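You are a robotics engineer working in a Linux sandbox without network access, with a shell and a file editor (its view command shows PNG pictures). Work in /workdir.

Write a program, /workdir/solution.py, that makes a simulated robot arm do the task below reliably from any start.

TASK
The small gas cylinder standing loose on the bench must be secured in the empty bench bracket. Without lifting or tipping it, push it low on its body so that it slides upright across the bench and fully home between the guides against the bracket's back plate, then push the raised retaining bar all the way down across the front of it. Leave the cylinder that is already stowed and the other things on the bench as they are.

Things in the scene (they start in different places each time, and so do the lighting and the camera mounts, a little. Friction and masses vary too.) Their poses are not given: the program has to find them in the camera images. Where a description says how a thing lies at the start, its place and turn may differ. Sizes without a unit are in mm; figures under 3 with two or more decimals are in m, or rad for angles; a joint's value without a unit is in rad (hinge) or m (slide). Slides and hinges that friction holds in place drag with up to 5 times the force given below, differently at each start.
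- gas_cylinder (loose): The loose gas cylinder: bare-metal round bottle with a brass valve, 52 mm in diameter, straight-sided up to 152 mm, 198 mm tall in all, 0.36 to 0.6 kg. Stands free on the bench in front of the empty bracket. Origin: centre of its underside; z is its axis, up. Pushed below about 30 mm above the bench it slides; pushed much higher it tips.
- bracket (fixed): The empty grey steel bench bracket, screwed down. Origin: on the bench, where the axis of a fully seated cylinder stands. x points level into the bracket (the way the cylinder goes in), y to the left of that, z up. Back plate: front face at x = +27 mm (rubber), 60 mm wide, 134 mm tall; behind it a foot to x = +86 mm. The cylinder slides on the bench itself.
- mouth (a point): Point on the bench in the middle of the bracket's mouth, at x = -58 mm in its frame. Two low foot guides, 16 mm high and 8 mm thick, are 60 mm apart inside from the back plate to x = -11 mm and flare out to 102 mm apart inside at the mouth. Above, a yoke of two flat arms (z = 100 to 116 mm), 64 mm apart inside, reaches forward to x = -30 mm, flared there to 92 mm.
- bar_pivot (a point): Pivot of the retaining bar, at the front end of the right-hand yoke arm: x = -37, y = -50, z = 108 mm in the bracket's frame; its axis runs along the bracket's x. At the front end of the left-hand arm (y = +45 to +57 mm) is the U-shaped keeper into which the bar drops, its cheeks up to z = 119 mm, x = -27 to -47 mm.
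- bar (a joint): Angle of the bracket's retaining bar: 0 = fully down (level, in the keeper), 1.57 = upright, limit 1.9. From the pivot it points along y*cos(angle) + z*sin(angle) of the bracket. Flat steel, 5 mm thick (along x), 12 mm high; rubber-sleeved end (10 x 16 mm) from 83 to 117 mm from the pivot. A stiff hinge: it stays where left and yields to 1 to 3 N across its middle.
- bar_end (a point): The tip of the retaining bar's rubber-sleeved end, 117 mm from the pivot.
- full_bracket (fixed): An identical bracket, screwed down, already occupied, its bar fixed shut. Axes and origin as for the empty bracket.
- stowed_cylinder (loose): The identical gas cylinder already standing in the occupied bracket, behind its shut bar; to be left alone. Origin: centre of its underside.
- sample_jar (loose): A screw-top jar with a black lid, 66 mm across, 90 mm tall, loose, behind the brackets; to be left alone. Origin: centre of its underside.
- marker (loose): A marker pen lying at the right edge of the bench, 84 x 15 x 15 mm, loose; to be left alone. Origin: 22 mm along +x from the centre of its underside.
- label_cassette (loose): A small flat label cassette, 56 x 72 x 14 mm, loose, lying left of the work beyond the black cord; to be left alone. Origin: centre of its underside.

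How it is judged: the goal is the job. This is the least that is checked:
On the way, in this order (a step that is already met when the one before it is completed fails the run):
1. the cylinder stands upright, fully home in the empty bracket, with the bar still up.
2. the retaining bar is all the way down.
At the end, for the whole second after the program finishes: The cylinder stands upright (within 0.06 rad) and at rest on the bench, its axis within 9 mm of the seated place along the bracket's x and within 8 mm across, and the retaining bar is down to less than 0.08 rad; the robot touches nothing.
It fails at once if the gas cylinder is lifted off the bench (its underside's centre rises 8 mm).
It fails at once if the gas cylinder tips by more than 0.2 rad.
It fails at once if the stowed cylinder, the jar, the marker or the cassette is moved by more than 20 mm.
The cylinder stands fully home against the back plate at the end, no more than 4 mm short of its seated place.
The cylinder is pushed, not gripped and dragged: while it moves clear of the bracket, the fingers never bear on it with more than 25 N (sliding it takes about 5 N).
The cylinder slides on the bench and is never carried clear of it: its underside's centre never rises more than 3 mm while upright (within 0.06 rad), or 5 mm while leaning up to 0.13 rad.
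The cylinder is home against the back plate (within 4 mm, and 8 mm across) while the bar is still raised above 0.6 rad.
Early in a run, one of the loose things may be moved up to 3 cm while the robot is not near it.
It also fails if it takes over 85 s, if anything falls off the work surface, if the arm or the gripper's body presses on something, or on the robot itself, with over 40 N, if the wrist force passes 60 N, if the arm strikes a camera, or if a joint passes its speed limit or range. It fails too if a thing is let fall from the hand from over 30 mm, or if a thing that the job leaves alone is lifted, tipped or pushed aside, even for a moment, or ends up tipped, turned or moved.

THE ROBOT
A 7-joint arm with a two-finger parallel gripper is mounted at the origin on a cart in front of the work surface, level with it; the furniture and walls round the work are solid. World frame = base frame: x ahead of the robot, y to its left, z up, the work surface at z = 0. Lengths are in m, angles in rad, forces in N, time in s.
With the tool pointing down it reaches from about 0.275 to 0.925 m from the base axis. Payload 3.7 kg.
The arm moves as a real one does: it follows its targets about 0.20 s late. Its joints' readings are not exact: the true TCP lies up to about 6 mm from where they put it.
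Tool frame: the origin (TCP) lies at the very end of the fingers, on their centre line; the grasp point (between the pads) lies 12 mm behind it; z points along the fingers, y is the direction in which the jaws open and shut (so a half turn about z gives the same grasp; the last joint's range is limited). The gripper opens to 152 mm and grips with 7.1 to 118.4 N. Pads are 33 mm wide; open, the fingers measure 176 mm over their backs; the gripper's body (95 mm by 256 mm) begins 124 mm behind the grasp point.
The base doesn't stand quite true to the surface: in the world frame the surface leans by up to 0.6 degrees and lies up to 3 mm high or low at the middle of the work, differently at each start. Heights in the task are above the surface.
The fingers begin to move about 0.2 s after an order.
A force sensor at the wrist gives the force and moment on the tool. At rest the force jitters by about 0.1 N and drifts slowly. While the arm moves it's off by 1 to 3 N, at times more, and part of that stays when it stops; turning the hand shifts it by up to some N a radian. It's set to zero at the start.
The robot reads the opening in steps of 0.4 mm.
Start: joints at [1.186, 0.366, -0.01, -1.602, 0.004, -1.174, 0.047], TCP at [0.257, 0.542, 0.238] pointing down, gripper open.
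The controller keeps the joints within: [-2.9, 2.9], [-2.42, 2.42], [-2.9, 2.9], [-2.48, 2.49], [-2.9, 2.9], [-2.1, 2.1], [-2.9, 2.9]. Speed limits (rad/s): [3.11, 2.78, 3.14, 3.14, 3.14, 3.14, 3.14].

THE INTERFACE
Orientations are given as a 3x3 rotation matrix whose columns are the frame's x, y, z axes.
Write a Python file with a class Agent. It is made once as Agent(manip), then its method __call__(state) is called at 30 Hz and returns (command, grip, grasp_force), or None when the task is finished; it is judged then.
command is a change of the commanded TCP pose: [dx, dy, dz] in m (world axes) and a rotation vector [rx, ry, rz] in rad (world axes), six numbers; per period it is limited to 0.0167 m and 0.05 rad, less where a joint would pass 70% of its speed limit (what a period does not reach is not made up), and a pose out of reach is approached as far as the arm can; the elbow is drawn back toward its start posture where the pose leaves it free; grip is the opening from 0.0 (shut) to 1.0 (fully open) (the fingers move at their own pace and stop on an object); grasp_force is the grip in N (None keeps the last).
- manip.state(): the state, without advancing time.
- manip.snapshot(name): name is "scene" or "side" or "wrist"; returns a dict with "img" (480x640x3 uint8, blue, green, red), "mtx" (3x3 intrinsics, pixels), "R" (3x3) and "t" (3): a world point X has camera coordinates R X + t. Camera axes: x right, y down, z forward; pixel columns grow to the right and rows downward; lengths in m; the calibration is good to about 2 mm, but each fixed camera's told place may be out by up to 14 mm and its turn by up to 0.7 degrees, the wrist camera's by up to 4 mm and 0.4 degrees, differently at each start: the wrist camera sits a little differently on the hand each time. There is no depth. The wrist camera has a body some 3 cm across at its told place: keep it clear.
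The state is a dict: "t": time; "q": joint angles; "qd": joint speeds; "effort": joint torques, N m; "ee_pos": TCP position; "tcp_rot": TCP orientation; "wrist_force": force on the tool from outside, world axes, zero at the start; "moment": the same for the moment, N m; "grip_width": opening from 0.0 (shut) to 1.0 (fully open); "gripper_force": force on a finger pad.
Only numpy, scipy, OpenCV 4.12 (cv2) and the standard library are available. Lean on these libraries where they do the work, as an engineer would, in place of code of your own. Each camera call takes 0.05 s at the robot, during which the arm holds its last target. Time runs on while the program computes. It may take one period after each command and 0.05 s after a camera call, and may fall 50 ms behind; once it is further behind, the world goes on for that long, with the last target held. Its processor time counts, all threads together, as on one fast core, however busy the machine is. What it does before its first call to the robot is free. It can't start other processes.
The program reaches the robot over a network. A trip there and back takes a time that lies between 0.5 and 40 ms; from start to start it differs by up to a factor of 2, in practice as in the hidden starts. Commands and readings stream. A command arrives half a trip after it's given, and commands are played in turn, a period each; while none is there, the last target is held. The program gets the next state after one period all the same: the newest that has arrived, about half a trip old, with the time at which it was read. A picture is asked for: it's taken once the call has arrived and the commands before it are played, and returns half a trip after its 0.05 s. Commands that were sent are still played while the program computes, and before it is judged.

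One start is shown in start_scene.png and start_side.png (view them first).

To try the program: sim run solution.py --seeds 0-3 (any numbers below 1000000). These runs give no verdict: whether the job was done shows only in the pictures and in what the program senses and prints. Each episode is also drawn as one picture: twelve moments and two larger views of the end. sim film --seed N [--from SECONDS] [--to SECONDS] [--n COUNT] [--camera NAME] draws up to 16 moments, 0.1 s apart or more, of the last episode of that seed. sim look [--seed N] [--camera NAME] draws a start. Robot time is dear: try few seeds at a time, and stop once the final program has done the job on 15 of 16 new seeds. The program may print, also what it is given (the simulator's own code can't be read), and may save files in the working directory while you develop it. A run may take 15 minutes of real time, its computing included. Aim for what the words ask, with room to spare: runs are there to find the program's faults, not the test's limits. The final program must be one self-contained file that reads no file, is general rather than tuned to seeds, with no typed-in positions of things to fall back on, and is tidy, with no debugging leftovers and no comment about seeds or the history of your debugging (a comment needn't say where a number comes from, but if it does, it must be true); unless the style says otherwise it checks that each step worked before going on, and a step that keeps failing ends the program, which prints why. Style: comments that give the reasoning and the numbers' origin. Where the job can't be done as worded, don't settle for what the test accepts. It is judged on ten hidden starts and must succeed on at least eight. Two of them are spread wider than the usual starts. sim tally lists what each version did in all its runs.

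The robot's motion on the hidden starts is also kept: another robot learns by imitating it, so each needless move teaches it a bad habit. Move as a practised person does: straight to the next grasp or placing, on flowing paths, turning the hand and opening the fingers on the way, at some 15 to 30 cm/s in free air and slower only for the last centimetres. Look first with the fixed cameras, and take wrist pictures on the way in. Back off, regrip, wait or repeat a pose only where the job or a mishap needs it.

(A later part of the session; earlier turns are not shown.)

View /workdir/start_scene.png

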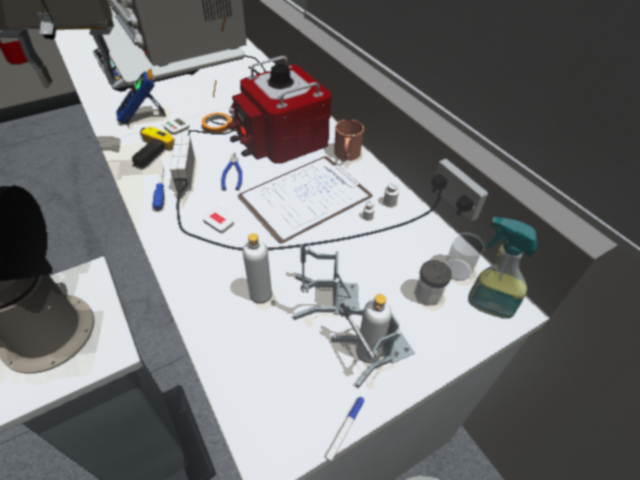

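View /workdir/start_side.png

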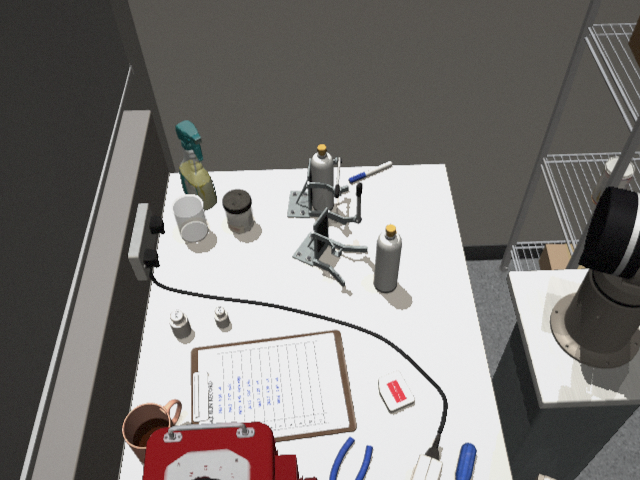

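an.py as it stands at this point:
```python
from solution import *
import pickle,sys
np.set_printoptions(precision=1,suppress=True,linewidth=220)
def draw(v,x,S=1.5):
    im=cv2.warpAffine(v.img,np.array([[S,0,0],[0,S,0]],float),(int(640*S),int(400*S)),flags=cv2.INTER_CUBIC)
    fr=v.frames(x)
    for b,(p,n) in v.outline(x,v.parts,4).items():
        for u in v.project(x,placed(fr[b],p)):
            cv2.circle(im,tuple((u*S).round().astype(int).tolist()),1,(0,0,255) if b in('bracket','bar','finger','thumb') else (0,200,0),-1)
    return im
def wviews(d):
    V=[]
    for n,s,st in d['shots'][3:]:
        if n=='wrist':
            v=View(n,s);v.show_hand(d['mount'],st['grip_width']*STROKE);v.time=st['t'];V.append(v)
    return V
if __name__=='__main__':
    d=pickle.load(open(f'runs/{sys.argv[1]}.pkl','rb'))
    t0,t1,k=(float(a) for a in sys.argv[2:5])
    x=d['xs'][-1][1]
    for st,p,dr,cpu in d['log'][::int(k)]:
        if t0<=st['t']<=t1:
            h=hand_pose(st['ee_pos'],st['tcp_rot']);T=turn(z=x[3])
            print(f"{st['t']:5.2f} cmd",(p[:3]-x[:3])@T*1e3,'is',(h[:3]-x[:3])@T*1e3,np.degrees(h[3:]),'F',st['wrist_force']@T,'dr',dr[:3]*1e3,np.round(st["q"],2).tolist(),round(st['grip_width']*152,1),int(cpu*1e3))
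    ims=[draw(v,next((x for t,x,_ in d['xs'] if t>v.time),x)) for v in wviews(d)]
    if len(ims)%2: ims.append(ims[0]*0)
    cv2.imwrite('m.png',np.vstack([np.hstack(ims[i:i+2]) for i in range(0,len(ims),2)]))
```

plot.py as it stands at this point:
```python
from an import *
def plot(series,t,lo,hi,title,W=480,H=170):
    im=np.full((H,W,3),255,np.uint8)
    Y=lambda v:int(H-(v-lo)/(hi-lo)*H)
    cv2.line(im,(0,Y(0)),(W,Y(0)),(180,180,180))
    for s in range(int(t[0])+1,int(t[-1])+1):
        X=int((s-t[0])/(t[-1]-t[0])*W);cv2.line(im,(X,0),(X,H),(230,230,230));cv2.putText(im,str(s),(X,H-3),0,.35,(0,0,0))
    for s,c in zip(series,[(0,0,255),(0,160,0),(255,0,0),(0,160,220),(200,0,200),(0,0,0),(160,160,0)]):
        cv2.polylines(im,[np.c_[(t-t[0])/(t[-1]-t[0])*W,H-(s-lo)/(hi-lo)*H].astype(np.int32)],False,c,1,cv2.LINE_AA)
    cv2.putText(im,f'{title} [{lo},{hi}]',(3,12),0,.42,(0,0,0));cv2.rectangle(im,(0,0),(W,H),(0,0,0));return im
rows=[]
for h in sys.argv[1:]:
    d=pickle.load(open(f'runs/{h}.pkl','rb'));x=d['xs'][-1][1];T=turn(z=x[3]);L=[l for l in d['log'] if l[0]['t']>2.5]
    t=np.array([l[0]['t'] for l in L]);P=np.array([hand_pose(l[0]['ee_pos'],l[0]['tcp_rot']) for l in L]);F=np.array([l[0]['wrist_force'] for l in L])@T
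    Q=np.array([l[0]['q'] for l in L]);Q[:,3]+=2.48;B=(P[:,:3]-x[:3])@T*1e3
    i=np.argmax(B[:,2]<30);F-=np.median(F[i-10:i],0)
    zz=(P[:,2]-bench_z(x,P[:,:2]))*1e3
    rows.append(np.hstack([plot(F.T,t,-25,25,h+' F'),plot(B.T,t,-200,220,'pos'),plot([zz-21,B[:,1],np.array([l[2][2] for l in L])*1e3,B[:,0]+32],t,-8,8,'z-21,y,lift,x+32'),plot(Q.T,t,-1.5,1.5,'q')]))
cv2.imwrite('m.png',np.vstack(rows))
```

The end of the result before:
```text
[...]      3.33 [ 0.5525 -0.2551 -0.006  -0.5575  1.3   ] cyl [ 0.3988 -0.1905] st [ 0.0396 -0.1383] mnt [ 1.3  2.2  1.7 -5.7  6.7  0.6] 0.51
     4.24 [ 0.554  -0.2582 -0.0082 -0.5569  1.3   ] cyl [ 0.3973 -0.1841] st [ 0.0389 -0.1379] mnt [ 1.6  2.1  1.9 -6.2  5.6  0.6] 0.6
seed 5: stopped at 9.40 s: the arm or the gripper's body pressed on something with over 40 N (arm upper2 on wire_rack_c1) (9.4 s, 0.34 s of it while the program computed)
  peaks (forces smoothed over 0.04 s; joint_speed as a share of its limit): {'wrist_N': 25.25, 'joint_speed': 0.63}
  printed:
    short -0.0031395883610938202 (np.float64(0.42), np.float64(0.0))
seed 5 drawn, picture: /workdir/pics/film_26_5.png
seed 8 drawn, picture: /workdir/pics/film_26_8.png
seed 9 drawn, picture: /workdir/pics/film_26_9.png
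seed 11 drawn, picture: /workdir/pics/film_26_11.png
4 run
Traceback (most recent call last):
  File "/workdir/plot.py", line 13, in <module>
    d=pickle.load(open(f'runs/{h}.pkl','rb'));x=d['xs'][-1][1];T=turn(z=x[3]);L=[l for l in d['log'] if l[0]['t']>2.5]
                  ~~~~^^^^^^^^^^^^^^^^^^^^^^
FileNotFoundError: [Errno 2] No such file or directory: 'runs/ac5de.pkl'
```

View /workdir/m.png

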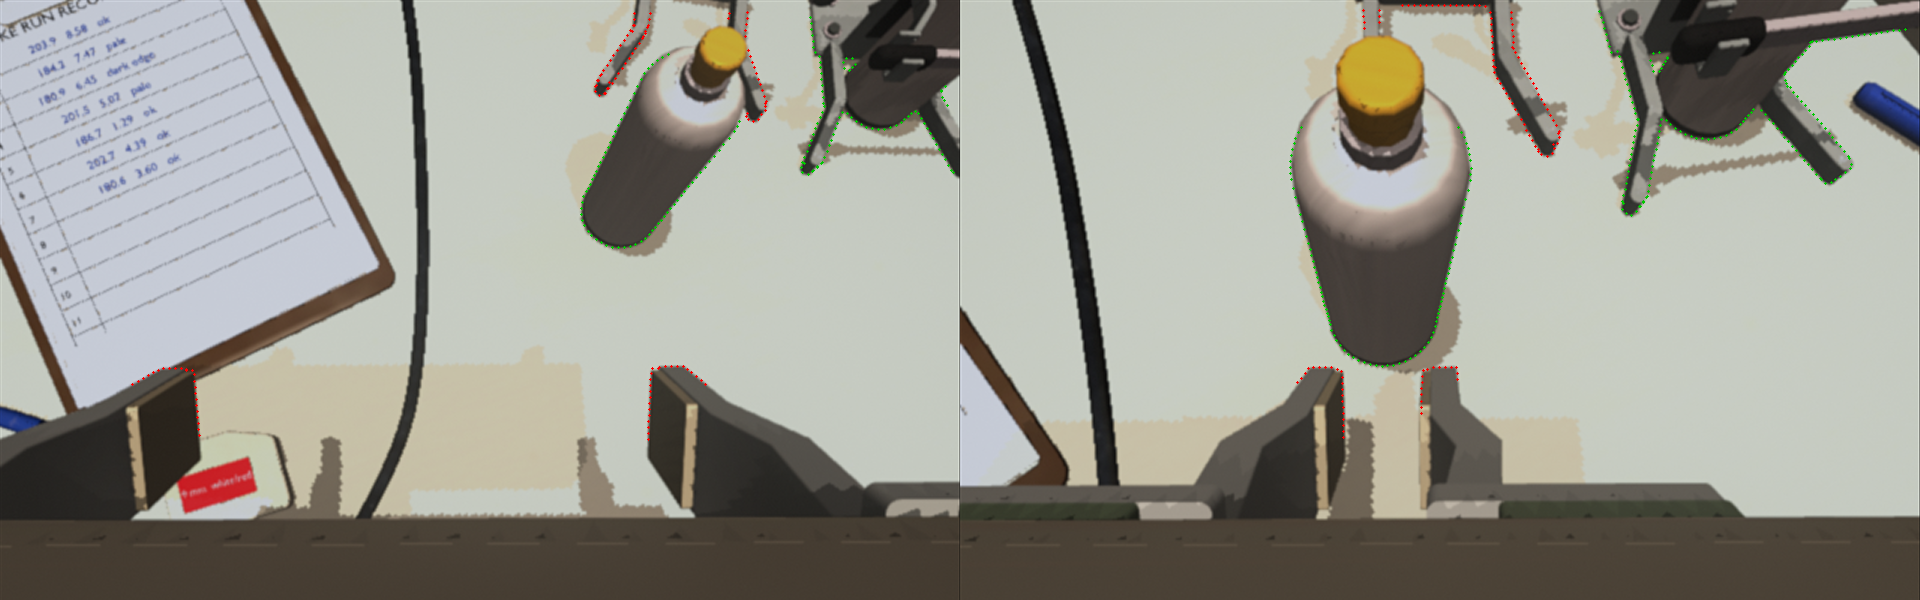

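```bash
cd /workdir; python3 an.py c399d 3.3 9 3; cp m.png m2.png; python3 plot.py a2427 58b3e c399d
```

View /workdir/m.png

View /workdir/m2.png

View /workdir/pics/film_26_5.png

View /workdir/pics/film_26_11.png

```text
 3.30 cmd [-245.2    4.6  213.3] is [-284.    50.5  235.3] [-22.4  20.1   0.2] F [-5.1  1.6 -0.6] dr [0. 0. 0.] [0.94, -0.38, -0.52, -2.42, -0.57, -0.89, 1.15] 151.9 7
 3.40 cmd [-231.6  -11.8  194.8] is [-272.    33.5  227.6] [-23.9  19.8   0.4] F [-4.7  1.7 -0.3] dr [0. 0. 0.] [0.93, -0.37, -0.58, -2.42, -0.59, -0.85, 1.12] 142.9 1
 3.50 cmd [-222.5  -21.6  168.5] is [-259.4   13.   214.5] [-25.8  19.1   0.4] F [-5.5 -0.1  0.2] dr [-0.6  0.   0. ] [0.93, -0.33, -0.68, -2.41, -0.59, -0.8, 1.08] 122.0 0
 3.60 cmd [-219.1  -24.6  141.9] is [-247.7   -2.9  197.2] [-27.4  17.8   0.6] F [-2.6  0.4 -0.7] dr [-1.4  0.3  0. ] [0.96, -0.26, -0.81, -2.4, -0.55, -0.73, 1.0] 100.0 0
 3.70 cmd [-218.4  -24.7  119.8] is [-244.8  -15.6  179.4] [-28.8  15.9   0.4] F [-4.3  0.1 -2. ] dr [-3.5  1.7  0. ] [0.99, -0.15, -0.94, -2.39, -0.44, -0.64, 0.87] 77.2 0
 3.80 cmd [-218.1  -24.6  101.5] is [-244.5  -20.5  168.9] [-29.2  14.8   0.1] F [-4.2  0.6 -1.6] dr [-6.4  3.1  0. ] [0.97, -0.04, -1.01, -2.37, -0.28, -0.58, 0.69] 54.9 0
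 3.90 cmd [-217.7  -24.6   86.4] is [-241.8  -23.2  159.7] [-29.7  14.5  -0.1] F [-4.1  0.9 -0.6] dr [-9.   4.8  0. ] [0.86, 0.05, -0.99, -2.36, -0.12, -0.53, 0.49] 33.2 0
 4.08 cmd [-217.2  -24.6   73.7] is [-234.2  -24.1  135.5] [-30.5  13.8  -0.1] F [-3.5  1.  -1.3] dr [-10.6   5.8   0. ] [0.6, 0.15, -0.85, -2.36, 0.09, -0.46, 0.23] 26.3 1
 4.17 cmd [-216.7  -24.6   62.9] is [-229.3  -24.2  124.2] [-30.8  13.4  -0.1] F [-4.6  0.8 -1.4] dr [-10.9   5.9   0. ] [0.5, 0.19, -0.78, -2.36, 0.15, -0.43, 0.15] 26.0 9
 4.28 cmd [-216.4  -24.2   53.6] is [-222.9  -22.9  115.8] [-30.9  13.6   0.1] F [-3.3  1.7 -0.5] dr [-10.9   5.9   0. ] [0.43, 0.21, -0.73, -2.36, 0.2, -0.41, 0.09] 26.0 0
 4.38 cmd [-217.2  -22.4   45. ] is [-219.6  -21.8  105. ] [-30.8  13.6   0.2] F [-2.9  1.4 -0.2] dr [-10.9   5.9   0. ] [0.36, 0.23, -0.68, -2.37, 0.25, -0.37, 0.03] 26.0 0
 4.47 cmd [-217.3  -21.1   37.7] is [-219.1  -21.    92.4] [-30.8  13.5   0.3] F [-4.1  1.8 -0.1] dr [-10.9   6.1   0. ] [0.3, 0.25, -0.63, -2.38, 0.29, -0.34, -0.02] 26.0 0
 4.58 cmd [-216.3  -20.4   31.7] is [-219.2  -19.7   79.6] [-30.9  13.3   0.3] F [-4.7  1.6 -1.2] dr [-10.9   6.7   0. ] [0.24, 0.27, -0.57, -2.39, 0.33, -0.3, -0.06] 26.0 0
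 4.67 cmd [-214.2  -20.1   26.9] is [-219.2  -18.5   67.9] [-30.9  13.1   0.2] F [-4.3  1.1 -1.1] dr [-10.9   7.1   0. ] [0.19, 0.29, -0.52, -2.4, 0.36, -0.27, -0.1] 26.0 0
 4.78 cmd [-211.   -20.    23.8] is [-218.4  -18.    58. ] [-30.9  12.9   0.2] F [-5.1  1.6 -0.8] dr [-10.9   7.1   0. ] [0.14, 0.31, -0.48, -2.41, 0.39, -0.25, -0.13] 26.0 0
 4.88 cmd [-207.5  -20.    22.3] is [-216.6  -17.7   50. ] [-30.9  12.8   0.2] F [-3.8  1.7 -0.7] dr [-10.9   7.1   0. ] [0.1, 0.33, -0.44, -2.42, 0.41, -0.23, -0.15] 26.0 0
 4.97 cmd [-204.3  -19.9   21.7] is [-213.9  -17.5   43.7] [-30.9  12.7   0.2] F [-3.5  0.3 -0.5] dr [-10.9   7.1   0. ] [0.07, 0.34, -0.41, -2.42, 0.42, -0.21, -0.17] 26.0 0
 5.08 cmd [-201.3  -19.9   21.4] is [-211.6  -17.1   38.2] [-30.9  12.6   0.2] F [-4.   0.6 -0.5] dr [-10.9   7.1   0. ] [0.04, 0.35, -0.38, -2.42, 0.44, -0.2, -0.18] 26.0 1
 5.17 cmd [-198.3  -19.9   21.3] is [-211.2  -16.4   32.8] [-30.8  12.2   0.1] F [-4.3  1.7 -0.3] dr [-10.9   7.3   0. ] [0.02, 0.36, -0.37, -2.42, 0.44, -0.19, -0.19] 26.0 0
 5.28 cmd [-195.3  -19.9   21.3] is [-210.5  -16.    28.8] [-30.8  11.9   0.1] F [-4.8  1.  -1. ] dr [-10.9   8.    0. ] [0.01, 0.37, -0.35, -2.42, 0.45, -0.19, -0.2] 26.0 0
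 5.38 cmd [-192.4  -19.8   21.3] is [-205.4  -15.2   27.3] [-30.8  12.    0.1] F [-4.6  1.6 -0.4] dr [-10.9   8.5   0. ] [0.0, 0.38, -0.34, -2.41, 0.45, -0.18, -0.21] 26.0 0
 5.47 cmd [-189.1  -19.3   21.3] is [-200.2  -14.8   26.8] [-30.8  12.2   0.1] F [-3.9  1.2 -0.6] dr [-10.9   8.7  -0. ] [-0.01, 0.39, -0.34, -2.4, 0.45, -0.18, -0.21] 26.0 0
 5.58 cmd [-185.4  -18.8   21.3] is [-196.1  -14.8   26.5] [-30.8  12.3   0.1] F [-7.5  1.1  1.2] dr [-10.9   8.7  -0.1] [-0.01, 0.39, -0.33, -2.4, 0.45, -0.18, -0.21] 26.0 0
 5.67 cmd [-181.1  -18.2   21.3] is [-194.3  -14.7   25.6] [-30.9  12.3   0.2] F [-11.1  -0.1   5.1] dr [-10.9   9.    0.2] [-0.02, 0.39, -0.33, -2.39, 0.45, -0.18, -0.21] 26.0 0
 5.78 cmd [-175.8  -17.4   21.2] is [-190.6  -14.4   25.2] [-30.9  12.6   0.1] F [-9.5 -0.7  5. ] dr [-10.9   9.4   0.7] [-0.02, 0.4, -0.33, -2.39, 0.46, -0.18, -0.21] 26.0 0
 5.88 cmd [-169.1  -16.4   21.2] is [-186.3  -14.1   25.2] [-30.9  12.9   0.1] F [-9.3 -0.2  4.9] dr [-10.9   9.7   1.2] [-0.03, 0.4, -0.32, -2.39, 0.46, -0.17, -0.22] 26.0 0
 5.97 cmd [-161.5  -15.3   21.2] is [-181.1  -13.6   25.4] [-31.   13.3   0.1] F [-8.5  0.   2.3] dr [-10.9   9.9   1.5] [-0.03, 0.4, -0.32, -2.38, 0.46, -0.17, -0.22] 26.0 0
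 6.08 cmd [-153.6  -14.2   21.2] is [-174.1  -12.8   25.8] [-30.9  13.9   0.1] F [-7.4  0.6 -0.5] dr [-10.9  10.2   1.5] [-0.04, 0.41, -0.31, -2.38, 0.46, -0.16, -0.22] 26.0 0
 6.17 cmd [-145.7  -13.    21.2] is [-165.9  -11.7   26.2] [-30.9  14.5   0.1] F [-6.7  1.  -1.8] dr [-10.9  10.4   1.4] [-0.04, 0.41, -0.31, -2.37, 0.46, -0.15, -0.22] 26.0 0
 6.28 cmd [-137.8  -11.9   21.2] is [-157.9  -10.7   26.2] [-30.9  15.2   0.1] F [-6.1  0.9 -1.4] dr [-10.9  10.6   1.4] [-0.05, 0.42, -0.3, -2.36, 0.47, -0.14, -0.22] 26.0 0
 6.38 cmd [-129.8  -10.7   21.2] is [-150.    -9.8   26.1] [-31.   15.8   0.1] F [-7.6  0.2 -0.4] dr [-10.9  10.7   1.3] [-0.06, 0.42, -0.29, -2.36, 0.47, -0.12, -0.23] 26.0 0
 6.47 cmd [-121.9   -9.6   21.1] is [-142.1   -8.9   25.9] [-31.   16.4   0. ] F [-8.7  0.8  0.3] dr [-10.9  10.8   1.3] [-0.06, 0.43, -0.28, -2.35, 0.47, -0.11, -0.23] 26.0 0
 6.58 cmd [-114.    -8.4   21.1] is [-134.1   -8.    25.8] [-31.   17.1   0. ] F [-8.4  0.8  1.8] dr [-10.9  10.9   1.3] [-0.07, 0.43, -0.28, -2.34, 0.47, -0.1, -0.23] 26.0 0
 6.67 cmd [-106.1   -7.3   21.1] is [-126.    -6.9   25.7] [-31.   17.7  -0. ] F [-8.9  0.8  2.2] dr [-10.9  10.9   1.4] [-0.08, 0.44, -0.27, -2.34, 0.48, -0.09, -0.23] 26.0 0
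 6.78 cmd [-98.2  -6.1  21.1] is [-118.    -5.9   25.7] [-31.   18.4  -0. ] F [-9.2  1.2  2.8] dr [-10.9  10.9   1.6] [-0.08, 0.44, -0.26, -2.33, 0.48, -0.08, -0.23] 26.0 0
 6.88 cmd [-90.3  -5.   21.1] is [-110.    -4.7   25.7] [-31.  19.  -0.] F [-9.4  1.2  2.7] dr [-10.9  11.    1.8] [-0.09, 0.45, -0.25, -2.32, 0.48, -0.06, -0.23] 26.0 0
 6.97 cmd [-82.3  -3.8  21.1] is [-101.9   -3.6   25.8] [-31.   19.7  -0.1] F [-8.1  0.9  2.2] dr [-10.9  11.    2. ] [-0.1, 0.45, -0.24, -2.32, 0.48, -0.05, -0.23] 26.0 0
 7.08 cmd [-74.4  -2.7  21.1] is [-93.9  -2.4  25.9] [-31.   20.4  -0.1] F [-8.6  1.   1.3] dr [-10.9  11.    2. ] [-0.1, 0.46, -0.24, -2.31, 0.48, -0.04, -0.23] 26.0 1
 7.17 cmd [-66.5  -1.7  21. ] is [-86.   -1.3  26. ] [-31.   21.   -0.1] F [-8.8  0.4  1.1] dr [-10.9  11.    2. ] [-0.11, 0.47, -0.23, -2.3, 0.48, -0.03, -0.23] 26.0 0
 7.28 cmd [-58.5  -0.9  21. ] is [-78.3  -0.1  26. ] [-31.   21.6  -0.1] F [-9.3  1.7  1. ] dr [-10.9  11.    2. ] [-0.11, 0.47, -0.22, -2.3, 0.48, -0.02, -0.23] 26.0 0
 7.38 cmd [-50.5  -0.3  21. ] is [-70.5   1.1  26. ] [-31.   22.3  -0.2] F [-8.4  1.8 -1.1] dr [-10.9  11.1   2. ] [-0.12, 0.48, -0.21, -2.29, 0.48, -0.0, -0.23] 26.0 0
 7.47 cmd [-42.5  -0.1  21. ] is [-62.4   2.   26. ] [-31.2  22.9  -0.1] F [-8.   1.6 -1. ] dr [-10.9  11.1   1.9] [-0.13, 0.48, -0.21, -2.29, 0.48, 0.01, -0.23] 26.0 0
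 7.58 cmd [-34.8  -0.   21. ] is [-54.5   2.4  26. ] [-31.4  23.6  -0.1] F [-8.8  1.5 -0.6] dr [-10.9  11.1   1.9] [-0.14, 0.49, -0.2, -2.28, 0.48, 0.02, -0.23] 26.0 0
 7.67 cmd [-50.5   3.3  24.4] is [-50.    3.3  24.4] [-31.3  23.8  -0. ] F [-27.6   5.   19.2] dr [-10.9  11.2   0. ] [-0.14, 0.5, -0.19, -2.28, 0.48, 0.03, -0.23] 26.0 0
 7.78 cmd [-55.5   3.3  24.9] is [-46.1   4.   23. ] [-31.2  23.8   0. ] F [-31.9   8.1  25.7] dr [-10.9  11.4   0. ] [-0.15, 0.5, -0.18, -2.27, 0.47, 0.03, -0.22] 26.0 0
 7.88 cmd [-64.8   3.3  28.4] is [-42.6   4.5  24.2] [-31.4  24.4   0. ] F [-15.6  10.1   0.9] dr [-10.9  11.4   0. ] [-0.15, 0.5, -0.18, -2.27, 0.47, 0.04, -0.22] 26.0 0
 7.97 cmd [-75.2   3.3  39. ] is [-43.2   4.1  24.8] [-31.5  24.8  -0.1] F [-6.3  5.3 -2. ] dr [-10.9  11.4   0. ] [-0.15, 0.5, -0.18, -2.28, 0.47, 0.05, -0.21] 26.0 0
 8.07 cmd [-82.8   3.3  56.8] is [-50.5   5.6  26.8] [-31.3  24.9  -0.2] F [-5.2  1.7 -3.6] dr [-10.5  11.4   0. ] [-0.13, 0.49, -0.18, -2.29, 0.47, 0.06, -0.21] 26.0 0
 8.18 cmd [-86.6   3.3  76.4] is [-59.8   5.4  36.2] [-31.1  25.1  -0.3] F [-4.3  1.4 -2.6] dr [-10.3  11.4   0. ] [-0.1, 0.47, -0.21, -2.31, 0.47, 0.05, -0.21] 26.0 0
 8.28 cmd [-88.2   3.3  96.4] is [-68.5   5.4  50.9] [-31.   25.2  -0.4] F [-3.  1. -1.] dr [-8.9 11.3  0. ] [-0.04, 0.44, -0.27, -2.31, 0.47, 0.02, -0.2] 26.0 0
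 8.38 cmd [-88.4   3.3 116.4] is [-79.9   3.8  65.6] [-31.3  24.8  -0.4] F [-7.  -0.1 -2.3] dr [-8.4 11.3  0. ] [0.03, 0.41, -0.35, -2.31, 0.47, -0.03, -0.19] 26.0 0
 8.47 cmd [-87.6   3.3 136.2] is [-84.3   3.5  83.7] [-31.3  24.8  -0.4] F [-5.   1.5 -2.1] dr [-8.4 11.3  0. ] [0.11, 0.39, -0.44, -2.29, 0.46, -0.09, -0.16] 26.0 0
 8.57 cmd [-86.5   3.3 152.5] is [-85.6   3.8 103.1] [-31.3  24.8  -0.3] F [-5.   0.6 -1.9] dr [-8.4 11.3  0. ] [0.19, 0.37, -0.53, -2.27, 0.43, -0.14, -0.13] 26.0 0
 8.68 cmd [-85.5   3.3 163.4] is [-85.5   4.1 122.6] [-31.3  24.8  -0.3] F [-5.   1.2 -0.8] dr [-8.4 11.3  0. ] [0.27, 0.35, -0.61, -2.24, 0.39, -0.2, -0.09] 26.0 0
 8.78 cmd [-85.    3.3 168.2] is [-84.6   4.3 140.3] [-31.2  24.9  -0.3] F [-4.8  1.5 -0.1] dr [-8.4 11.3  0. ] [0.34, 0.34, -0.67, -2.22, 0.36, -0.25, -0.05] 26.0 0
 8.88 cmd [-85.    3.3 168.2] is [-83.5   4.3 153.9] [-31.2  25.   -0.3] F [-3.8  1.3  0.3] dr [-8.4 11.3  0. ] [0.38, 0.32, -0.72, -2.2, 0.33, -0.28, -0.02] 26.0 0
 8.97 cmd [-85.    3.3 168.2] is [-83.2   4.1 162. ] [-31.2  24.9  -0.3] F [-5.   1.  -0.5] dr [-8.4 11.3  0. ] [0.4, 0.31, -0.74, -2.19, 0.3, -0.3, 0.01] 26.0 1
```

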